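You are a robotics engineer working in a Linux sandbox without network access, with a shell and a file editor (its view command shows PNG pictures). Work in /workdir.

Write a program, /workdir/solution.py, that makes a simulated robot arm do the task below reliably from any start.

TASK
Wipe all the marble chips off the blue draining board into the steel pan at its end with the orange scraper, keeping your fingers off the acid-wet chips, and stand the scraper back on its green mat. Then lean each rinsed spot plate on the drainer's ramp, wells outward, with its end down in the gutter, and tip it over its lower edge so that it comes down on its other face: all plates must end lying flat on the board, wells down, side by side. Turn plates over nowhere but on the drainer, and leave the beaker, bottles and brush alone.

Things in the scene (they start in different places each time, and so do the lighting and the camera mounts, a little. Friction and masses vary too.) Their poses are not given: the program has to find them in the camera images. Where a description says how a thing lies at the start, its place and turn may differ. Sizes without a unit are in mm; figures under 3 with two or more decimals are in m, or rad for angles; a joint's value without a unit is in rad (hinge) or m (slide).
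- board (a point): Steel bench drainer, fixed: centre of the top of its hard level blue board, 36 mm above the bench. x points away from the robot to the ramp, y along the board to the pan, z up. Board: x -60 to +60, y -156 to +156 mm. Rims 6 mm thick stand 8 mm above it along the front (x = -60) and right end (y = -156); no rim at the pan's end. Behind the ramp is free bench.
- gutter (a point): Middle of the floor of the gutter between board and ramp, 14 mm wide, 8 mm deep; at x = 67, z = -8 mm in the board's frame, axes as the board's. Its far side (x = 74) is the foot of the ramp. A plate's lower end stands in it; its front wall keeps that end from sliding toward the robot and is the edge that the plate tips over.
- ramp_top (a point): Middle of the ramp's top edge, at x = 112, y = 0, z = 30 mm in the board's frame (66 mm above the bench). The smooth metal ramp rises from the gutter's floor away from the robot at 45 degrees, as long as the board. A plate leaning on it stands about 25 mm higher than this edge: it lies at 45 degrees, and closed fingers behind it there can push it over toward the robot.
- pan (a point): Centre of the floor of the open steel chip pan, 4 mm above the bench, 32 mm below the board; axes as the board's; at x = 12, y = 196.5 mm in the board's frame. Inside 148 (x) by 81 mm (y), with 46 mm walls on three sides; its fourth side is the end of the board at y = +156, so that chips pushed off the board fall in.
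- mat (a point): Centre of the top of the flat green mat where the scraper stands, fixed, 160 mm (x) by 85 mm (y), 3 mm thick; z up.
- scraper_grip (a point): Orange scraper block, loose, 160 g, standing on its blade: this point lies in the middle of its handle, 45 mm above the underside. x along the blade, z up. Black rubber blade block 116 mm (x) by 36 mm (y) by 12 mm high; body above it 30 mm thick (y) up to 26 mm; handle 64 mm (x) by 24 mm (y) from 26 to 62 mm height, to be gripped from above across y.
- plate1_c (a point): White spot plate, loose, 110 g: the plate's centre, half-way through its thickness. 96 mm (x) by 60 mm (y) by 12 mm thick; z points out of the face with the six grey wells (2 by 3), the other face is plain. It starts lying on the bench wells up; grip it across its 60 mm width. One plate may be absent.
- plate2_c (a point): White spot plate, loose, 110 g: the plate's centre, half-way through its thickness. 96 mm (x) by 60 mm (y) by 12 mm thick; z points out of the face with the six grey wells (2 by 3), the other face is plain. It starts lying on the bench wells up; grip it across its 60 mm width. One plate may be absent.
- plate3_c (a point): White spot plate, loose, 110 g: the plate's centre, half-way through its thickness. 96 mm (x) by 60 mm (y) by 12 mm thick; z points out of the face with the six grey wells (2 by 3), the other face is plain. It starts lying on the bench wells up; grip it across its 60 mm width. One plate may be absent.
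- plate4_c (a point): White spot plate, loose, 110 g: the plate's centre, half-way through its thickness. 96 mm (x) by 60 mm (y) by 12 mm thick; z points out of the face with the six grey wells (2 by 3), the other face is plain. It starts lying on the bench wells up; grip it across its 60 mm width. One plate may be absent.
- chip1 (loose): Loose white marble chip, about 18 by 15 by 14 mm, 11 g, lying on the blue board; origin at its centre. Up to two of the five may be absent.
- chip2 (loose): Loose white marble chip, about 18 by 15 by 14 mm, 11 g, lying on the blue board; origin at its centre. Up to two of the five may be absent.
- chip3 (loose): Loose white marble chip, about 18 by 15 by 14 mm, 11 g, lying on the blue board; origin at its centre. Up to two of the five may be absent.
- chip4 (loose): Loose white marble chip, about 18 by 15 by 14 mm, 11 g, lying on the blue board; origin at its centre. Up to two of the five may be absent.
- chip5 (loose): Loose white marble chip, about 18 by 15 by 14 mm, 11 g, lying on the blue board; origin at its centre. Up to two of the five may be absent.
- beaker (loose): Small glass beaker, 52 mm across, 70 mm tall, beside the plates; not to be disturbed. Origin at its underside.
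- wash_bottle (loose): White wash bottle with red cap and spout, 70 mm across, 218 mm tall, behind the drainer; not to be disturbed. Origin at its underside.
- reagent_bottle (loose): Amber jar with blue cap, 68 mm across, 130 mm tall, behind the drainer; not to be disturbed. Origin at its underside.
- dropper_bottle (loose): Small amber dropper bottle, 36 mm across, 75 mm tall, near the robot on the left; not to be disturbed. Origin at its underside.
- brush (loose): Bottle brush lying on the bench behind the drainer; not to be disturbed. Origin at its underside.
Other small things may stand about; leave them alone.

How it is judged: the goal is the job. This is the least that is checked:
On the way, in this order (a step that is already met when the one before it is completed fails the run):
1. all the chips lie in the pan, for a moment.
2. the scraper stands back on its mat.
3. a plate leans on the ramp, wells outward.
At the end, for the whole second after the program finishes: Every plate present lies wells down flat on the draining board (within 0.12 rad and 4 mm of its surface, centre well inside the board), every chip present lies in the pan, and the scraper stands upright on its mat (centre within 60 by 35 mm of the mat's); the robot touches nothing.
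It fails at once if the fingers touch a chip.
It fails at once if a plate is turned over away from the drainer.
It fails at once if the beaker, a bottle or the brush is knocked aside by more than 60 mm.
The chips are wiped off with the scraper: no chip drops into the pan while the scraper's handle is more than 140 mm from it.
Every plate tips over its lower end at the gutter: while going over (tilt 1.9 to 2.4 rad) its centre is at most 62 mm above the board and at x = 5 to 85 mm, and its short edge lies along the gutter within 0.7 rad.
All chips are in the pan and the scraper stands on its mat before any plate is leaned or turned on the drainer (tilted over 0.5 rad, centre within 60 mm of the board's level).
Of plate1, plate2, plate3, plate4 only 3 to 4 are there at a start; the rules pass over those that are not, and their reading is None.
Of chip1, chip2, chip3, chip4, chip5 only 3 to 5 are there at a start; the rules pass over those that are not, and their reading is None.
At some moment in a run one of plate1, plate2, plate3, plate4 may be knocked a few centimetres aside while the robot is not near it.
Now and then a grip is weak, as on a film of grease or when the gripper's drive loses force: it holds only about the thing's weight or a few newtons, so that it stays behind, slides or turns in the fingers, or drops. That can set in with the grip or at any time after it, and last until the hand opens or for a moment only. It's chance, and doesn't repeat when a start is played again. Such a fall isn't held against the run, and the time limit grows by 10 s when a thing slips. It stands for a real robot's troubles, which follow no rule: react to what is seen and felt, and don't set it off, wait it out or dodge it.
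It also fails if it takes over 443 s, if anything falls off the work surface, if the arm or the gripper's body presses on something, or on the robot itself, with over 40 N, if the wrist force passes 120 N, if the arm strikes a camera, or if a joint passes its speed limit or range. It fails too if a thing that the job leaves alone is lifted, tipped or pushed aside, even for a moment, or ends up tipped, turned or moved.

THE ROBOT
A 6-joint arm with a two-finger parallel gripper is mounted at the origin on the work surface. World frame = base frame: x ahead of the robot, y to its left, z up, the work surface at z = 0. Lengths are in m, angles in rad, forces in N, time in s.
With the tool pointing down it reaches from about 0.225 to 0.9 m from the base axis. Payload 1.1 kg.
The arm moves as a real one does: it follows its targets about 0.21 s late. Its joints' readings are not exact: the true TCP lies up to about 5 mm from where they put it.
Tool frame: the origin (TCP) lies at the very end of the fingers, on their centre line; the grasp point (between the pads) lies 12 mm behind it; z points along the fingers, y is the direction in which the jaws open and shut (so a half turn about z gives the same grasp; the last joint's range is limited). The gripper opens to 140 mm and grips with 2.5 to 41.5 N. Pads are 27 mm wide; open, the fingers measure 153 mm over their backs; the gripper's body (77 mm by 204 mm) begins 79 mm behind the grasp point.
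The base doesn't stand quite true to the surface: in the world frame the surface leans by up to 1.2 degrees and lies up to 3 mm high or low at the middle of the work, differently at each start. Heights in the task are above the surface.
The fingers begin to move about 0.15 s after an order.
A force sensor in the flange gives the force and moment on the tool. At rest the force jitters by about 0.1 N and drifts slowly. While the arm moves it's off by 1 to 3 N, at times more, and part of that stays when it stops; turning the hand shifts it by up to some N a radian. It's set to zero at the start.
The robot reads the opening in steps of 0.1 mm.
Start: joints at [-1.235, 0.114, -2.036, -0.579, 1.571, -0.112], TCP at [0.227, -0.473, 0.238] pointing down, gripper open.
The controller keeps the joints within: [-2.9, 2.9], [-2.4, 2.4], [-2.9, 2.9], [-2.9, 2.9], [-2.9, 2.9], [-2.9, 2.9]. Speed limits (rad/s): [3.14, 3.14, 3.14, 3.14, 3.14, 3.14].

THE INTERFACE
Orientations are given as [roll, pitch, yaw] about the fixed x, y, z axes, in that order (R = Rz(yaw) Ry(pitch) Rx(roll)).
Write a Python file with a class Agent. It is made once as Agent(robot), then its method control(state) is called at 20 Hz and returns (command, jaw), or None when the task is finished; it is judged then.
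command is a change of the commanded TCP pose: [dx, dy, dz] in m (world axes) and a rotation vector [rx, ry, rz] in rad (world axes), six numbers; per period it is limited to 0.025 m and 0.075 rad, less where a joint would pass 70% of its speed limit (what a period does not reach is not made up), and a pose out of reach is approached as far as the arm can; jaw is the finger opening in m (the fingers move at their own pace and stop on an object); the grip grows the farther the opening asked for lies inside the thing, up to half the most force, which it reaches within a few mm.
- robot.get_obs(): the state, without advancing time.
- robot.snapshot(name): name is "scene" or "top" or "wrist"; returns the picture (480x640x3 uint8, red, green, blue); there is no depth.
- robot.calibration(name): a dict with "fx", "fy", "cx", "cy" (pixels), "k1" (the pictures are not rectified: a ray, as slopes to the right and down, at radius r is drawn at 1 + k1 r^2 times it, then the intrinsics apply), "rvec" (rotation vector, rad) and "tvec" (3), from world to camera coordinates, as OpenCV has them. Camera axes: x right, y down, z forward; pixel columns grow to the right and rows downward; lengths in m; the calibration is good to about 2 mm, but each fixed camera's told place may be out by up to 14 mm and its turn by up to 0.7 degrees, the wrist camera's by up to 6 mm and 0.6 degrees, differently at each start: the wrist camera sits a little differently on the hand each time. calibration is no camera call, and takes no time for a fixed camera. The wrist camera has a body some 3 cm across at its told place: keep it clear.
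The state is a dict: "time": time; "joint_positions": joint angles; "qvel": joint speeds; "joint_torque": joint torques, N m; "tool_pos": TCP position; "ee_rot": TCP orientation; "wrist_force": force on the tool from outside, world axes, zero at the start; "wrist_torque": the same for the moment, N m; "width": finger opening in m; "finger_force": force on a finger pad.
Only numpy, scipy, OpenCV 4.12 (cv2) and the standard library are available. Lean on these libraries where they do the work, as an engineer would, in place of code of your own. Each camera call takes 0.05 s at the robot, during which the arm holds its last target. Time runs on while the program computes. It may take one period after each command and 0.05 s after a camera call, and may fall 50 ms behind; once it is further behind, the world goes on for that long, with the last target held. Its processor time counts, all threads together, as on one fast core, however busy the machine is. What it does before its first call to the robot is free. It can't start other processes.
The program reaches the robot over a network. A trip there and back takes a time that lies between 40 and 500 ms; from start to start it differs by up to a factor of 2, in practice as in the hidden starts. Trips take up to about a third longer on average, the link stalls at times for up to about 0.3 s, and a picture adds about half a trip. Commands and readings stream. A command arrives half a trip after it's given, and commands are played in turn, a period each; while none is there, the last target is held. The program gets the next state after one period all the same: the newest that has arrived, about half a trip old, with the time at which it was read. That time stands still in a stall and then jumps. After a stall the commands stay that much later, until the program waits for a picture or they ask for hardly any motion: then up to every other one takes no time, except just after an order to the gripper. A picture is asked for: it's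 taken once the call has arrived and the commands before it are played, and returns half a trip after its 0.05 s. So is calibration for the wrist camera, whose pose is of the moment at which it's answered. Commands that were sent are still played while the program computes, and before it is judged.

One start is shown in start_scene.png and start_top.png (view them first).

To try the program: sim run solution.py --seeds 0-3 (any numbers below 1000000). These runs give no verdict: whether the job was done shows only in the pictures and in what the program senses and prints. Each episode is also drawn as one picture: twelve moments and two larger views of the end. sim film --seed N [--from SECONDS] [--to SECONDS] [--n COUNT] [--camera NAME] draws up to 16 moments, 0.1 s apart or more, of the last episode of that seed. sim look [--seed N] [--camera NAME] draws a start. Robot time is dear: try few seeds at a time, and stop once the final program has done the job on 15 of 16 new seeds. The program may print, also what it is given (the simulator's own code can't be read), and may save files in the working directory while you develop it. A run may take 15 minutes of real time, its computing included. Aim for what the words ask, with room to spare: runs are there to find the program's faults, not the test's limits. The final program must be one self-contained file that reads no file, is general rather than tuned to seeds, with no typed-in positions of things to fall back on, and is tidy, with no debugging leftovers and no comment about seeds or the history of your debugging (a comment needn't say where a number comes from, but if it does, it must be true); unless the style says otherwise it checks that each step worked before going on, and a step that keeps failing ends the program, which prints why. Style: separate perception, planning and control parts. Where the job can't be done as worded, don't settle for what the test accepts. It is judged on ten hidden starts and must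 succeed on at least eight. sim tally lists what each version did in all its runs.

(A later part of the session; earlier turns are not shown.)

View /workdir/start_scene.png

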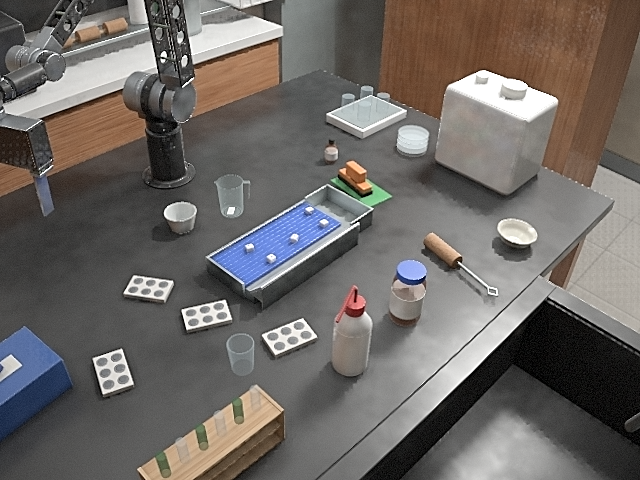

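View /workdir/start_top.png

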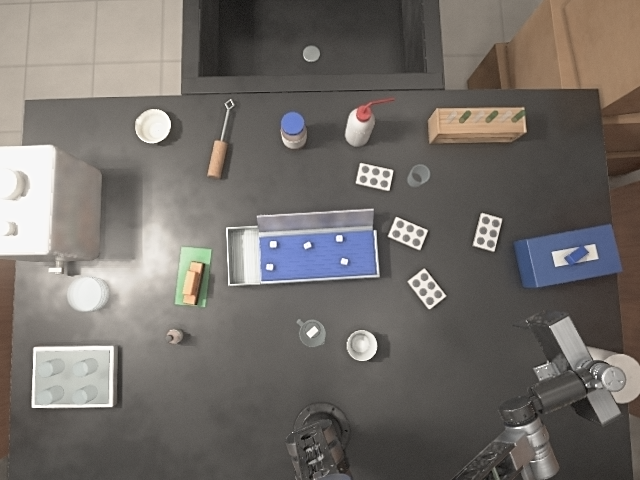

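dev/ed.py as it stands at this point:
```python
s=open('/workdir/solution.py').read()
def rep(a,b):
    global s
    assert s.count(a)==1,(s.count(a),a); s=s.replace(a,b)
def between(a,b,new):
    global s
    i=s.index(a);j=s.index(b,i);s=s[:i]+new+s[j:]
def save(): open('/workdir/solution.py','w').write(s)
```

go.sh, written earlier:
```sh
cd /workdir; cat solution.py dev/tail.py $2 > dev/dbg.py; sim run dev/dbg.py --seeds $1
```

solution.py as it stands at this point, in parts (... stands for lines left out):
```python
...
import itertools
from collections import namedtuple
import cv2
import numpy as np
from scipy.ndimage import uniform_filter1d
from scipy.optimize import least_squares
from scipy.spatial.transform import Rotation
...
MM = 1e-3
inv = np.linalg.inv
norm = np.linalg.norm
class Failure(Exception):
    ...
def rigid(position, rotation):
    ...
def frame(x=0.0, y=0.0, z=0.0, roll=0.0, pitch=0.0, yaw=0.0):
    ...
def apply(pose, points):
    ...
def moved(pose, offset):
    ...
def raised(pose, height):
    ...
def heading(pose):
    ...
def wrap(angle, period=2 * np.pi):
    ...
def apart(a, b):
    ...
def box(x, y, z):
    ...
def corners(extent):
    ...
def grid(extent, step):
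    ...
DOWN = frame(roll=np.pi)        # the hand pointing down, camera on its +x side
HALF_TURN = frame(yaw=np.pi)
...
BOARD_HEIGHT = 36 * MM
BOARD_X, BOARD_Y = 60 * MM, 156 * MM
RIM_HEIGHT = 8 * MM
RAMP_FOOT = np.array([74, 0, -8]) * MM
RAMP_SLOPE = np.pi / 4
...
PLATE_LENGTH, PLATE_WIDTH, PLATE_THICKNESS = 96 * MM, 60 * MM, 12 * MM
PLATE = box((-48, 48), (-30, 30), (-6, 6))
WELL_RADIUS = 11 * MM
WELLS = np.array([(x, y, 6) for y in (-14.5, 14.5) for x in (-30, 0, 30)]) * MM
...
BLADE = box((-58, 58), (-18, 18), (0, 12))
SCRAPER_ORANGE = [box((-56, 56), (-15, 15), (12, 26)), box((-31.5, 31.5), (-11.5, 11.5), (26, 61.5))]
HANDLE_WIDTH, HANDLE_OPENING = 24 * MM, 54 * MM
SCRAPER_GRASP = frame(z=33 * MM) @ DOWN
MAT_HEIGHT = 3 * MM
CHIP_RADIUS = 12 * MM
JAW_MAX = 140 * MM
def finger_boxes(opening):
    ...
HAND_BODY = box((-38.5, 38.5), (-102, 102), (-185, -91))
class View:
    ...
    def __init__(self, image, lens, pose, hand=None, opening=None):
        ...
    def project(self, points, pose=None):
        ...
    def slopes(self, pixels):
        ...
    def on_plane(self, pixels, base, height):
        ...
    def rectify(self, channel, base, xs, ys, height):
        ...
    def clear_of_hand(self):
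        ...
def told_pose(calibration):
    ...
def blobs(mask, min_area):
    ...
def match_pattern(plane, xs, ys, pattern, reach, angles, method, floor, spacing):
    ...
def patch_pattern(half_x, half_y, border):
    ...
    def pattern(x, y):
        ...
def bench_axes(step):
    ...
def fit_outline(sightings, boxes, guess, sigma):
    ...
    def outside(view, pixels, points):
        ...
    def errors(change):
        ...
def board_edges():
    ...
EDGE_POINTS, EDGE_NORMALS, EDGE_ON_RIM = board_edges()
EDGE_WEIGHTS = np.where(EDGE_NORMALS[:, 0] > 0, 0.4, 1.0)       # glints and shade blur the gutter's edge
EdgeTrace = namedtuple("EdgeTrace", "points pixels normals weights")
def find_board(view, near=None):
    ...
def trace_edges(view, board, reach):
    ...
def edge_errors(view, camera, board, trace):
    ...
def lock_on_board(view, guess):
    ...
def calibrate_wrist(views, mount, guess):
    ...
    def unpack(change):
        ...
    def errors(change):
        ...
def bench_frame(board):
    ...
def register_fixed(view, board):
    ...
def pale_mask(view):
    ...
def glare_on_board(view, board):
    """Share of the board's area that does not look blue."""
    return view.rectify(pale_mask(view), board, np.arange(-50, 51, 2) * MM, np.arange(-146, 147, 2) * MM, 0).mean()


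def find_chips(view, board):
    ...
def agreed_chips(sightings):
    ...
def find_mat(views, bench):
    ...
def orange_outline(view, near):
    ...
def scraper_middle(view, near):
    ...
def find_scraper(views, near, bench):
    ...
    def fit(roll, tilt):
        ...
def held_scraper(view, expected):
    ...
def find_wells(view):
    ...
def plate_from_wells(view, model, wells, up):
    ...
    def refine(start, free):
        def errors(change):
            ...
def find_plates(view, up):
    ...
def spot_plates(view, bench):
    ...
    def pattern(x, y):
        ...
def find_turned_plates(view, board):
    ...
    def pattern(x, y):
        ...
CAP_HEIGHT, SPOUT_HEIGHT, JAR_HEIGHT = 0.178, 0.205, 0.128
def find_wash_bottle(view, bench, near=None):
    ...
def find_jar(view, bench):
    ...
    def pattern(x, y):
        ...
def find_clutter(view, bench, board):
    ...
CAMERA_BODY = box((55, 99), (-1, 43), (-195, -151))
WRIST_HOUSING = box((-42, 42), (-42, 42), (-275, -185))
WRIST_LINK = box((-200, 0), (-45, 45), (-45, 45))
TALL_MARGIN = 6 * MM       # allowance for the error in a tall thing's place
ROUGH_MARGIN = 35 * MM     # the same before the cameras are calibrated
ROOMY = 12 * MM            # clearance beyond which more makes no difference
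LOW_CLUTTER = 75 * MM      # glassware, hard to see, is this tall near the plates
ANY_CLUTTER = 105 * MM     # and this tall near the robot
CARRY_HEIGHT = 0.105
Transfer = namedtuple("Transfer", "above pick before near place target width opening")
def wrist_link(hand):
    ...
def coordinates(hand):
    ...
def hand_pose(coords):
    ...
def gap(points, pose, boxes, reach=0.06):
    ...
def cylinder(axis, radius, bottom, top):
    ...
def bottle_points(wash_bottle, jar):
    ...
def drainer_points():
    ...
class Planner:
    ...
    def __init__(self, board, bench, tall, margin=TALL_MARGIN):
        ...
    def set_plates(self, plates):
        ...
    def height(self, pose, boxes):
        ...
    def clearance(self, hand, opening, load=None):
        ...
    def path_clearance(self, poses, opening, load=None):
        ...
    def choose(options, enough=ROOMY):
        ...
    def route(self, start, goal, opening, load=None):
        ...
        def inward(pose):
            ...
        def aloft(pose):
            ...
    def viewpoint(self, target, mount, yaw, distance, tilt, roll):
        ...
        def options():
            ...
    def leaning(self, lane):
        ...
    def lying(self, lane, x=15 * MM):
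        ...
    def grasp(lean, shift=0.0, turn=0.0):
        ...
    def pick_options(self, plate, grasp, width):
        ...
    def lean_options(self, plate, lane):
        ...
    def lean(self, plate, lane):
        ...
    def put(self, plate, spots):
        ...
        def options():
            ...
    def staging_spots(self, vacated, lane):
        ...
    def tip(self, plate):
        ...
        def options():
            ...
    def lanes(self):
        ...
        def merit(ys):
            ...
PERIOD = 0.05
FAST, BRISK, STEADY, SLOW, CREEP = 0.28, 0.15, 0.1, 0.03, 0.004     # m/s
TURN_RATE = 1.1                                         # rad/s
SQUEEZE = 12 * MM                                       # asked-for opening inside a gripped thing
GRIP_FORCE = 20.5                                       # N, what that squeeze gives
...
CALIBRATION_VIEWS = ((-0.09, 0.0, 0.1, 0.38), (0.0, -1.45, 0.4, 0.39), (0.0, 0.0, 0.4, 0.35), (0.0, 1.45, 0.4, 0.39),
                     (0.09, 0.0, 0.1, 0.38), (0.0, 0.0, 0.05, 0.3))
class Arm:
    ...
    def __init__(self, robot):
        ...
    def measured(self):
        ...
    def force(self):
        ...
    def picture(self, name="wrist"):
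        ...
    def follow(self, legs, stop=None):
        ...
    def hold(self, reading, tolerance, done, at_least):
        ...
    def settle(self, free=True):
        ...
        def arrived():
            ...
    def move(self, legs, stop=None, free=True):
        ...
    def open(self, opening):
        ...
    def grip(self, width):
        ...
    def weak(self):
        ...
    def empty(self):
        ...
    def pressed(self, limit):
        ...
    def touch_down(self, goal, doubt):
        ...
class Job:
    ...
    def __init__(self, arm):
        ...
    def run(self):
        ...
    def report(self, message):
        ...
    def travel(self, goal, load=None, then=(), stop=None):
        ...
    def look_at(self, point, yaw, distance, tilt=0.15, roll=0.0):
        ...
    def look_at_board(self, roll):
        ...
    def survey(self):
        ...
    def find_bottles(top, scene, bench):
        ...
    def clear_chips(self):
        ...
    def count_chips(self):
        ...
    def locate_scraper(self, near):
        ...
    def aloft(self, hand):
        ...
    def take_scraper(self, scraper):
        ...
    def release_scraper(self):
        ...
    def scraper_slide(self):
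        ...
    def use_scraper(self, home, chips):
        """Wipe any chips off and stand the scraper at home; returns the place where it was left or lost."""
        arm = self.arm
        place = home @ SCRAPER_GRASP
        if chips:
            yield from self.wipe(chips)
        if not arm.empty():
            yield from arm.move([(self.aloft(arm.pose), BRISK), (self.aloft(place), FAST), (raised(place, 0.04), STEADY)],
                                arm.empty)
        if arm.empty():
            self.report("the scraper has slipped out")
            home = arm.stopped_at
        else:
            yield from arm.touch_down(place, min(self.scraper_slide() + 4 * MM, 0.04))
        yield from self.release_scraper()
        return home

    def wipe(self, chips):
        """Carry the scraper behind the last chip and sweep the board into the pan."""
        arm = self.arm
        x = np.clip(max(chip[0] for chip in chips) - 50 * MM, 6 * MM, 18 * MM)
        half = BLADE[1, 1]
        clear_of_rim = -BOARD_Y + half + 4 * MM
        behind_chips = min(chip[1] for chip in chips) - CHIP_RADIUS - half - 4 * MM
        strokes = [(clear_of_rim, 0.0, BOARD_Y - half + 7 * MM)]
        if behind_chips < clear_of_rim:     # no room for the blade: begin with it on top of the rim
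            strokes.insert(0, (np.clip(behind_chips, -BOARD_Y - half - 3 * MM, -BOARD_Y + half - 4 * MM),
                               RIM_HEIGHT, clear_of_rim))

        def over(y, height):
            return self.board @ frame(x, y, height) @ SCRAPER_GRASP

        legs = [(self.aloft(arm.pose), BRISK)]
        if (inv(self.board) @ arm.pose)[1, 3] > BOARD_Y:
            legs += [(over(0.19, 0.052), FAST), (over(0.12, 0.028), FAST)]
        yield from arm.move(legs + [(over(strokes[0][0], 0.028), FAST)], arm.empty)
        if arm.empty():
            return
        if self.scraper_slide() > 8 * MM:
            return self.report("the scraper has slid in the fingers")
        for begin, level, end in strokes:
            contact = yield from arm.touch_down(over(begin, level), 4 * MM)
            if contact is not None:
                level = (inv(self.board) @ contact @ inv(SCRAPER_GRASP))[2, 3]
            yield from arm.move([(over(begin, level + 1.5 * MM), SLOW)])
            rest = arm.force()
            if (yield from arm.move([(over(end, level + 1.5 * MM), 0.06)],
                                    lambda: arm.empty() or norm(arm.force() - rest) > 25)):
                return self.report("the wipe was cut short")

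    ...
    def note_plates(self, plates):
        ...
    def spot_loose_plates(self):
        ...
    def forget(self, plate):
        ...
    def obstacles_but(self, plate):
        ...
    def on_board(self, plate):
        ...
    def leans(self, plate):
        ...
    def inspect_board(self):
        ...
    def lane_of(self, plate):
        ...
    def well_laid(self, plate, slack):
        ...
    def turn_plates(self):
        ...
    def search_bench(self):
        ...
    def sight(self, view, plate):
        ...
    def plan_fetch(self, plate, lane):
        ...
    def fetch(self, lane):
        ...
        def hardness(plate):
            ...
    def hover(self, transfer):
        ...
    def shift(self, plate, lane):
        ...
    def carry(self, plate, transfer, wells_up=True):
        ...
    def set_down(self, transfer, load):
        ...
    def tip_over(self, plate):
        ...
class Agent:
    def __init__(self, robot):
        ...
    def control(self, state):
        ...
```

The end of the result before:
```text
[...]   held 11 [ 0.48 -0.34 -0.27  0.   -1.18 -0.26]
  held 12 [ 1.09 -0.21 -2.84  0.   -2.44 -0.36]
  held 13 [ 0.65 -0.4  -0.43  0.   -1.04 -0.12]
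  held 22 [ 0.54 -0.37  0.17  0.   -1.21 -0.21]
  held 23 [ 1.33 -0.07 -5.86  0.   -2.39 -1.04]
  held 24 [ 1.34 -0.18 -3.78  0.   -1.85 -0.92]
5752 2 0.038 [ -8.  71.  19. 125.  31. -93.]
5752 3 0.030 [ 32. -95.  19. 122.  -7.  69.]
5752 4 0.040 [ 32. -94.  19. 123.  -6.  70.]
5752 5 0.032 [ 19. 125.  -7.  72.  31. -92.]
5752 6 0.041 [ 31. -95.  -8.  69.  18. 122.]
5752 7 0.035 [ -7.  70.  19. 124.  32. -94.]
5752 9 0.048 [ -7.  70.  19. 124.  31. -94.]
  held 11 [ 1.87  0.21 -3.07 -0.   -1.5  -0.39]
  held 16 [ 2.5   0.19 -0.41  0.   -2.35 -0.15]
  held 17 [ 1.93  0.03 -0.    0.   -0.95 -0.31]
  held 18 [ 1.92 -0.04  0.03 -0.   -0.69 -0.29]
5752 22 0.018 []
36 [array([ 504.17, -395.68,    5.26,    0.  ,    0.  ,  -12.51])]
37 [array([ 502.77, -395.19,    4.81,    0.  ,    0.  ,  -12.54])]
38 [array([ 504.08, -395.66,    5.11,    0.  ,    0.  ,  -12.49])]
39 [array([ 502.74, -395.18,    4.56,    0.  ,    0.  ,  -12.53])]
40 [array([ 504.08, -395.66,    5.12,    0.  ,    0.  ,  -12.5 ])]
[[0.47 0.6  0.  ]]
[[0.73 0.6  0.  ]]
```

```bash
cd /workdir/dev; python3 - <<'E'
from ed import *
rep('''    return view.rectify(pale_mask(view), board, np.arange(-50, 51, 2) * MM, np.arange(-146, 147, 2) * MM, 0).mean()''','''    pale = view.rectify(pale_mask(view), board, np.arange(-50, 51, 2) * MM, np.arange(-146, 147, 2) * MM, 0)
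    return cv2.morphologyEx(pale, cv2.MORPH_OPEN, np.ones((3, 3), np.uint8)).mean()''')
rep('''        if self.scraper_slide() > 8 * MM:''','''        slide = self.scraper_slide()
        if slide > 12 * MM:''')
rep("arm.touch_down(over(begin, level), 4 * MM)","arm.touch_down(over(begin, level), slide + 3 * MM)")
rep("min(self.scraper_slide() + 4 * MM, 0.04)","min(self.scraper_slide() + 3 * MM, 0.04)")
save()
E
time bash go.sh 33,27,13,31
```

```text
seed 33: ran (239.22 s, 4.73 s of it while the program computed)
  peaks (forces smoothed over 0.04 s; joint_speed as a share of its limit): {'wrist_N': 19.31, 'joint_speed': 0.58}
  printed:
       24.1 #8 board [555.2 130.8  33.1  -0.4   0.9  -3.7] mount [-1.5  2.7 -0.3 -0.4  0.2  0. ] lanes [(124, True), (52, True), (-20, True), (-108, True)]
       33.8 #11 chips [array([ 38., 136.]), array([40., 20.]), array([-21., -70.])] rolls [0.0, 0.33, -0.33]
       39.8 #13 scraper [463.7 460.8   3.9   0.    0.    2.6]
       43.8 #13 grip 23.9 F 20.7 at [463.6 460.8  36.8   0.    0.    2.5]
      43.8 s  wiping 3 chips
       slide 5.8
       53.8 #14 touch [   6.8 -134.1   33.5]
       slide 2.5
       69.8 #15 touch [-111.3  324.2    0.7]
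       77.6 #17 scraper [464.4 460.9   4.3   0.    0.    2.1]
       86.6 #22 chips [] rolls [0.0, 0.33, -0.33]
      86.6 s  the chips are in the pan and the scraper is on its mat
      86.6 s  4 plates on the bench
       89.1 #23 loose [] turned []
       95.9 #24 grip 59.8 F 20.7 at [ 521.8 -232.4    5.7   -0.    14.9   23.4]
       108.4 #26 loose [array([ 99.2, 124.3,  27.7,  -0.1, -39.6,   0. ])] turned []
     108.4 s  tipping a plate
       119.4 #27 loose [] turned [array([ 12.6, 125.4,  -0.7])]
       127.1 #28 grip 59.8 F 20.7 at [ 621.8 -315.1    5.1   -0.    14.9 -169.3]
       140.3 #30 loose [array([ 99.5,  51.8,  26.9,   1.1, -39.9,  -0.3])] turned [array([ 12.9, 125.7,  -0.9])]
     140.3 s  tipping a plate
       151.5 #31 loose [] turned [array([10.1, 48.7,  1.9]), array([ 12.7, 124.4,  -0.7])]
       159.3 #32 grip 59.8 F 20.7 at [ 330.6 -395.6    5.3    0.    14.9   73.2]
       172.0 #34 loose [array([ 99.9, -20.4,  26.2,  -0.4, -39.4,   0.1])] turned [array([10.1, 48.7,  1.8]), array([ 13. , 124.3,  -0.7])]
     172.0 s  tipping a plate
       183.1 #35 loose [] turned [array([10.1, 48.7,  2.2]), array([ 13.2, -19. ,  -2. ]), array([ 12.7, 124.4,  -0.7])]
       191.5 #36 grip 95.8 F 20.7 at [ 512.2 -475.1    4.1    0.    11.5   42. ]
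       204.1 #37 loose [] turned [array([10.3, 48.7,  2.1]), array([ 13.4, -19. ,  -2.1]), array([ 13.2, 124.5,  -0.5])]
       210.8 #38 grip 59.8 F 20.7 at [ 522.4 -231.3    5.9    0.    14.9   23.3]
       222.3 #40 loose [array([  99.7, -108.8,   26.6,   -0.2,  -39.5,   -0. ])] turned [array([ 13.2, -19. ,  -2.1]), array([10.1, 48.8,  1.9]), array([ 12.9, 124.3,  -0.7])]
     222.3 s  tipping a plate
       233.7 #41 loose [] turned [array([10.1, 48.7,  2.2]), array([ 13.2, -19. ,  -2. ]), array([ 12.7, 124.5,  -0.8]), array([  23.6, -110.8,    0.8])]
     236.6 s  all 4 plates lie wells down on the board
    tag 7779
seed 27: ran (251.69 s, 2.2 s of it while the program computed)
  peaks (forces smoothed over 0.04 s; joint_speed as a share of its limit): {'wrist_N': 40.75, 'joint_speed': 0.67}
  printed:
       25.6 #8 board [426.8 154.4  37.    0.5  -0.2  -2.8] mount [-3.2 -3.6 -2.4 -0.6 -0.4  0.5] lanes [(116, True), (40, True), (-36, True), (-112, True)]
       34.4 #11 chips [array([-8., 71.]), array([ 31., -93.]), array([ 19., 125.])] rolls [-0.33, 0.0, 0.33]
       40.6 #13 scraper [468.  474.9   5.4   0.    0.   -2.8]
       44.9 #13 grip 23.9 F 20.7 at [468.  475.   38.4   0.    0.   -2.8]
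      44.9 s  wiping 3 chips
       slide 2.4
       53.8 #14 touch [   6.2 -134.    33.9]
       slide 2.6
       70.0 #15 touch [ 26.4 322.6   2.2]
       78.2 #17 scraper [468.5 475.3   5.1   0.    0.   -3.3]
       82.5 #20 chips [] rolls [-0.33, 0.0, 0.33]
      82.5 s  the chips are in the pan and the scraper is on its mat
      82.5 s  4 plates on the bench
       84.2 #21 loose [] turned []
       92.1 #22 grip 59.6 F 20.7 at [ 639.  -138.7    8.5   -0.    20.6 -114.5]
       105.2 #24 loose [array([ 99.4, 115.8,  27.8,  -0.1, -39.7,  -0.2])] turned []
     105.2 s  tipping a plate
       116.6 #25 loose [] turned [array([  7.7, 115.2,  -0.1]), array([ 50. , 115.1,  -0.2])]
     116.6 s  moving a turned plate to its place
       121.7 #25 grip 59.8 F 20.8 at [482.4 267.2  37.9  -0.    0.   -2.9]
       136.0 #28 loose [] turned [array([-26.6, 115.9,  -0.8])]
     136.0 s  moving a turned plate to its place
       141.3 #28 grip 59.9 F 20.7 at [405.8 272.   38.   -0.    0.   -3.6]
       150.6 #29 loose [] turned [array([ 14.1, 115.1,   0.3])]
       159.4 #30 grip 59.8 F 20.7 at [ 569.5 -255.1    6.2   -0.    14.9  -48.7]
       171.8 #32 loose [array([ 99.1,  39.2,  28.2,   0. , -40.1,  -0.2])] turned [array([ 14.1, 115.2,   0.2])]
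     171.8 s  tipping a plate
       183.1 #33 loose [] turned [array([ 6.9, 37.9, -0.1]), array([ 14.1, 115.1,   0.2])]
       190.5 #34 grip 59.8 F 20.7 at [ 387.3 -288.8    4.1   -0.    14.9   65.9]
       203.2 #36 loose [array([ 98.8, -37. ,  28.3,   0.2, -40.1,  -0.3])] turned [array([ 6.9, 37.8, -0.2]), array([ 14.1, 115.1,   0.3])]
     203.2 s  tipping a plate
       214.3 #37 loose [] turned [array([ 6.9, 37.9, -0.1]), array([  6.9, -38.7,  -0. ]), array([ 14.1, 115.1,   0.2])]
       222.1 #38 grip 59.8 F 20.7 at [ 501.4 -395.2    4.9   -0.    14.9  -12.5]
       234.7 #40 loose [array([  98.6, -113.7,   27.8,    0.3,  -39.9,   -0.3])] turned [array([ 6.9, 37.9, -0.1]), array([  6.9, -38.8,   0.2]), array([ 14.2, 115.1,   0.2])]
     234.7 s  tipping a plate
       246.1 #41 loose [] turned [array([ 6.9, 37.8, -0.1]), array([  6.8, -38.8,   0.2]), array([ 14.2, 115.1,   0.2]), array([   6.7, -115.6,    0. ])]
     248.8 s  all 4 plates lie wells down on the board
    tag 5752
seed 13: ran (204.18 s, 3.96 s of it while the program computed)
  peaks (forces smoothed over 0.04 s; joint_speed as a share of its limit): {'wrist_N': 13.82, 'joint_speed': 0.58}
  printed:
       22.3 #8 board [560.6  89.6  34.5   0.2   0.8  -3.6] mount [-2.8 -3.9  1.9 -0.5 -0.3  0.3] lanes [(124, True), (52, True), (-20, True), (-92, True)]
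       31.1 #11 chips [array([ -0., -74.]), array([-6., -3.]), array([-19.,  66.])] rolls [-0.33, 0.0, 0.33]
       37.1 #13 scraper [472.  468.8   4.6  -2.3   0.2 -12.9]
       41.5 #13 grip 24.3 F 20.3 at [472.5 470.1  37.6  -2.2   0.2 -12.9]
      41.5 s  wiping 3 chips
       slide 10.4
       51.8 #14 touch [   6.7 -133.6   34.5]
       slide 9.1
       68.9 #15 touch [-110.6  374.7    1.8]
       76.2 #17 scraper [472.7 466.9   4.7  -2.4  -0.5 -13.3]
       79.9 #20 chips [] rolls [-0.33, 0.0, 0.33]
      79.9 s  the chips are in the pan and the scraper is on its mat
      79.9 s  4 plates on the bench
       81.1 #21 loose [] turned []
       89.4 #22 grip 59.6 F 20.7 at [ 667.  -192.2    6.7   -0.    14.9  -78.5]
       101.2 #24 loose [array([ 99.8, 123.9,  27.5,  -0.3, -39.5,  -0. ])] turned []
     101.2 s  tipping a plate
       111.9 #25 loose [] turned [array([ 14. , 122.7,   0.2])]
       118.8 #26 grip 59.8 F 20.7 at [ 481.9 -237.3    6.6    0.    14.9  -69.6]
       130.0 #28 loose [array([ 99.6,  51.2,  28. ,  -0.1, -39.8,  -0. ])] turned [array([ 13.9, 122.7,   0.3])]
     130.0 s  tipping a plate
       140.7 #29 loose [] turned [array([15. , 50.3,  0.1]), array([ 14. , 122.7,   0.2])]
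       147.1 #30 grip 59.8 F 20.7 at [ 466.  -152.8    6.7   -0.    14.9   -0.2]
       157.9 #32 loose [array([ 99.5, -20.5,  27.8,   0.2, -39.6,  -0.1])] turned [array([15. , 50.3, -0. ]), array([ 14. , 122.7,   0.3])]
     157.9 s  tipping a plate
       168.9 #33 loose [] turned [array([15. , 50.3, -0. ]), array([ 14. , 122.7,   0.2]), array([ 12.2, -21.3,   0.7])]
       176.0 #34 grip 59.8 F 20.7 at [ 618.5 -332.8    5.8   -0.    14.9  108.2]
       188.2 #36 loose [array([ 99.4, -92.8,  27.8,   0.3, -39.5,  -0.2])] turned [array([15. , 50.3,  0. ]), array([ 14. , 122.7,   0.2]), array([ 12.2, -21.3,   0.6])]
     188.2 s  tipping a plate
       199.4 #37 loose [] turned [array([15. , 50.3, -0. ]), array([ 13.9, 122.7,   0.2]), array([ 12.3, -21.6,   1.1]), array([ 12.7, -91.7,  -1.8])]
     201.8 s  all 4 plates lie wells down on the board
    tag 3528
seed 31: ran (191.46 s, 3.53 s of it while the program computed)
  peaks (forces smoothed over 0.04 s; joint_speed as a share of its limit): {'wrist_N': 20.33, 'joint_speed': 0.57}
  printed:
       22.4 #8 board [594.    8.2  36.3   0.2  -0.6  -0.6] mount [-5.   0.   1.4 -0.2 -0.3 -0.1] lanes [(116, True), (40, True), (-36, True), (-112, False)]
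       31.6 #11 chips [array([  9., 136.]), array([23., 27.]), array([ 13., -46.])] rolls [-0.33, 0.0, 0.33]
       37.4 #13 scraper [464.5 321.8   4.6   0.    0.   -4.6]
       41.4 #13 grip 23.9 F 20.7 at [464.5 321.8  37.5   0.    0.   -4.6]
      41.4 s  wiping 3 chips
       slide 6.4
       51.0 #14 touch [   7.  -134.4   34.1]
       slide 3.7
       66.9 #15 touch [-132.7  312.3    1.5]
       74.4 #17 scraper [464.9 322.    4.3   0.    0.   -4.8]
       78.0 #20 chips [] rolls [-0.33, 0.0, 0.33]
      78.0 s  the chips are in the pan and the scraper is on its mat
      78.0 s  3 plates on the bench
       79.3 #21 loose [] turned []
       87.1 #22 grip 59.6 F 20.7 at [ 653.8 -288.6    7.8    0.    20.6 -137.4]
       99.9 #24 loose [array([ 99.2, 115.8,  28.6,   0.4, -40. ,  -0.3])] turned []
      99.9 s  tipping a plate
       111.0 #25 loose [] turned [array([ 16.2, 116.7,  -1.7])]
       117.6 #26 grip 59.8 F 20.7 at [ 521.9 -327.7    3.8   -0.    14.9   17.2]
     119.6 s  a plate has slipped
       128.2 #28 loose [] turned [array([ 16.2, 116.7,  -1.8])]
       134.8 #29 grip 59.8 F 20.7 at [ 521.5 -326.8    3.6   -0.    14.9   16.9]
       146.6 #31 loose [array([ 99.2,  40.1,  28. ,  -0.7, -40.3,   0.1])] turned [array([ 16.2, 116.7,  -1.7])]
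     146.6 s  tipping a plate
       157.6 #32 loose [] turned [array([ 16.2, 116.7,  -1.7]), array([15.5, 40.1, -1.3])]
       164.2 #33 grip 59.8 F 20.7 at [ 350.  -246.8    4.1    0.    14.9  -49.8]
       175.8 #35 loose [array([ 99.1, -36.2,  27.7,   0.2, -40. ,  -0.2])] turned [array([ 16.3, 116.7,  -1.7]), array([15.6, 40. , -1.3])]
     175.8 s  tipping a plate
       186.8 #36 loose [] turned [array([ 16.3, 116.7,  -1.7]), array([15.5, 40. , -1.2]), array([ 15.8, -39.7,   2. ])]
     189.1 s  all 3 plates lie wells down on the board
    tag 1874
seed 13 drawn, picture: /workdir/pics/film_11_13.png
seed 27 drawn, picture: /workdir/pics/film_11_27.png
seed 31 drawn, picture: /workdir/pics/film_11_31.png
seed 33 drawn, picture: /workdir/pics/film_11_33.png
4 run

real	2m47.452s
user	0m0.026s
sys	0m0.015s
```

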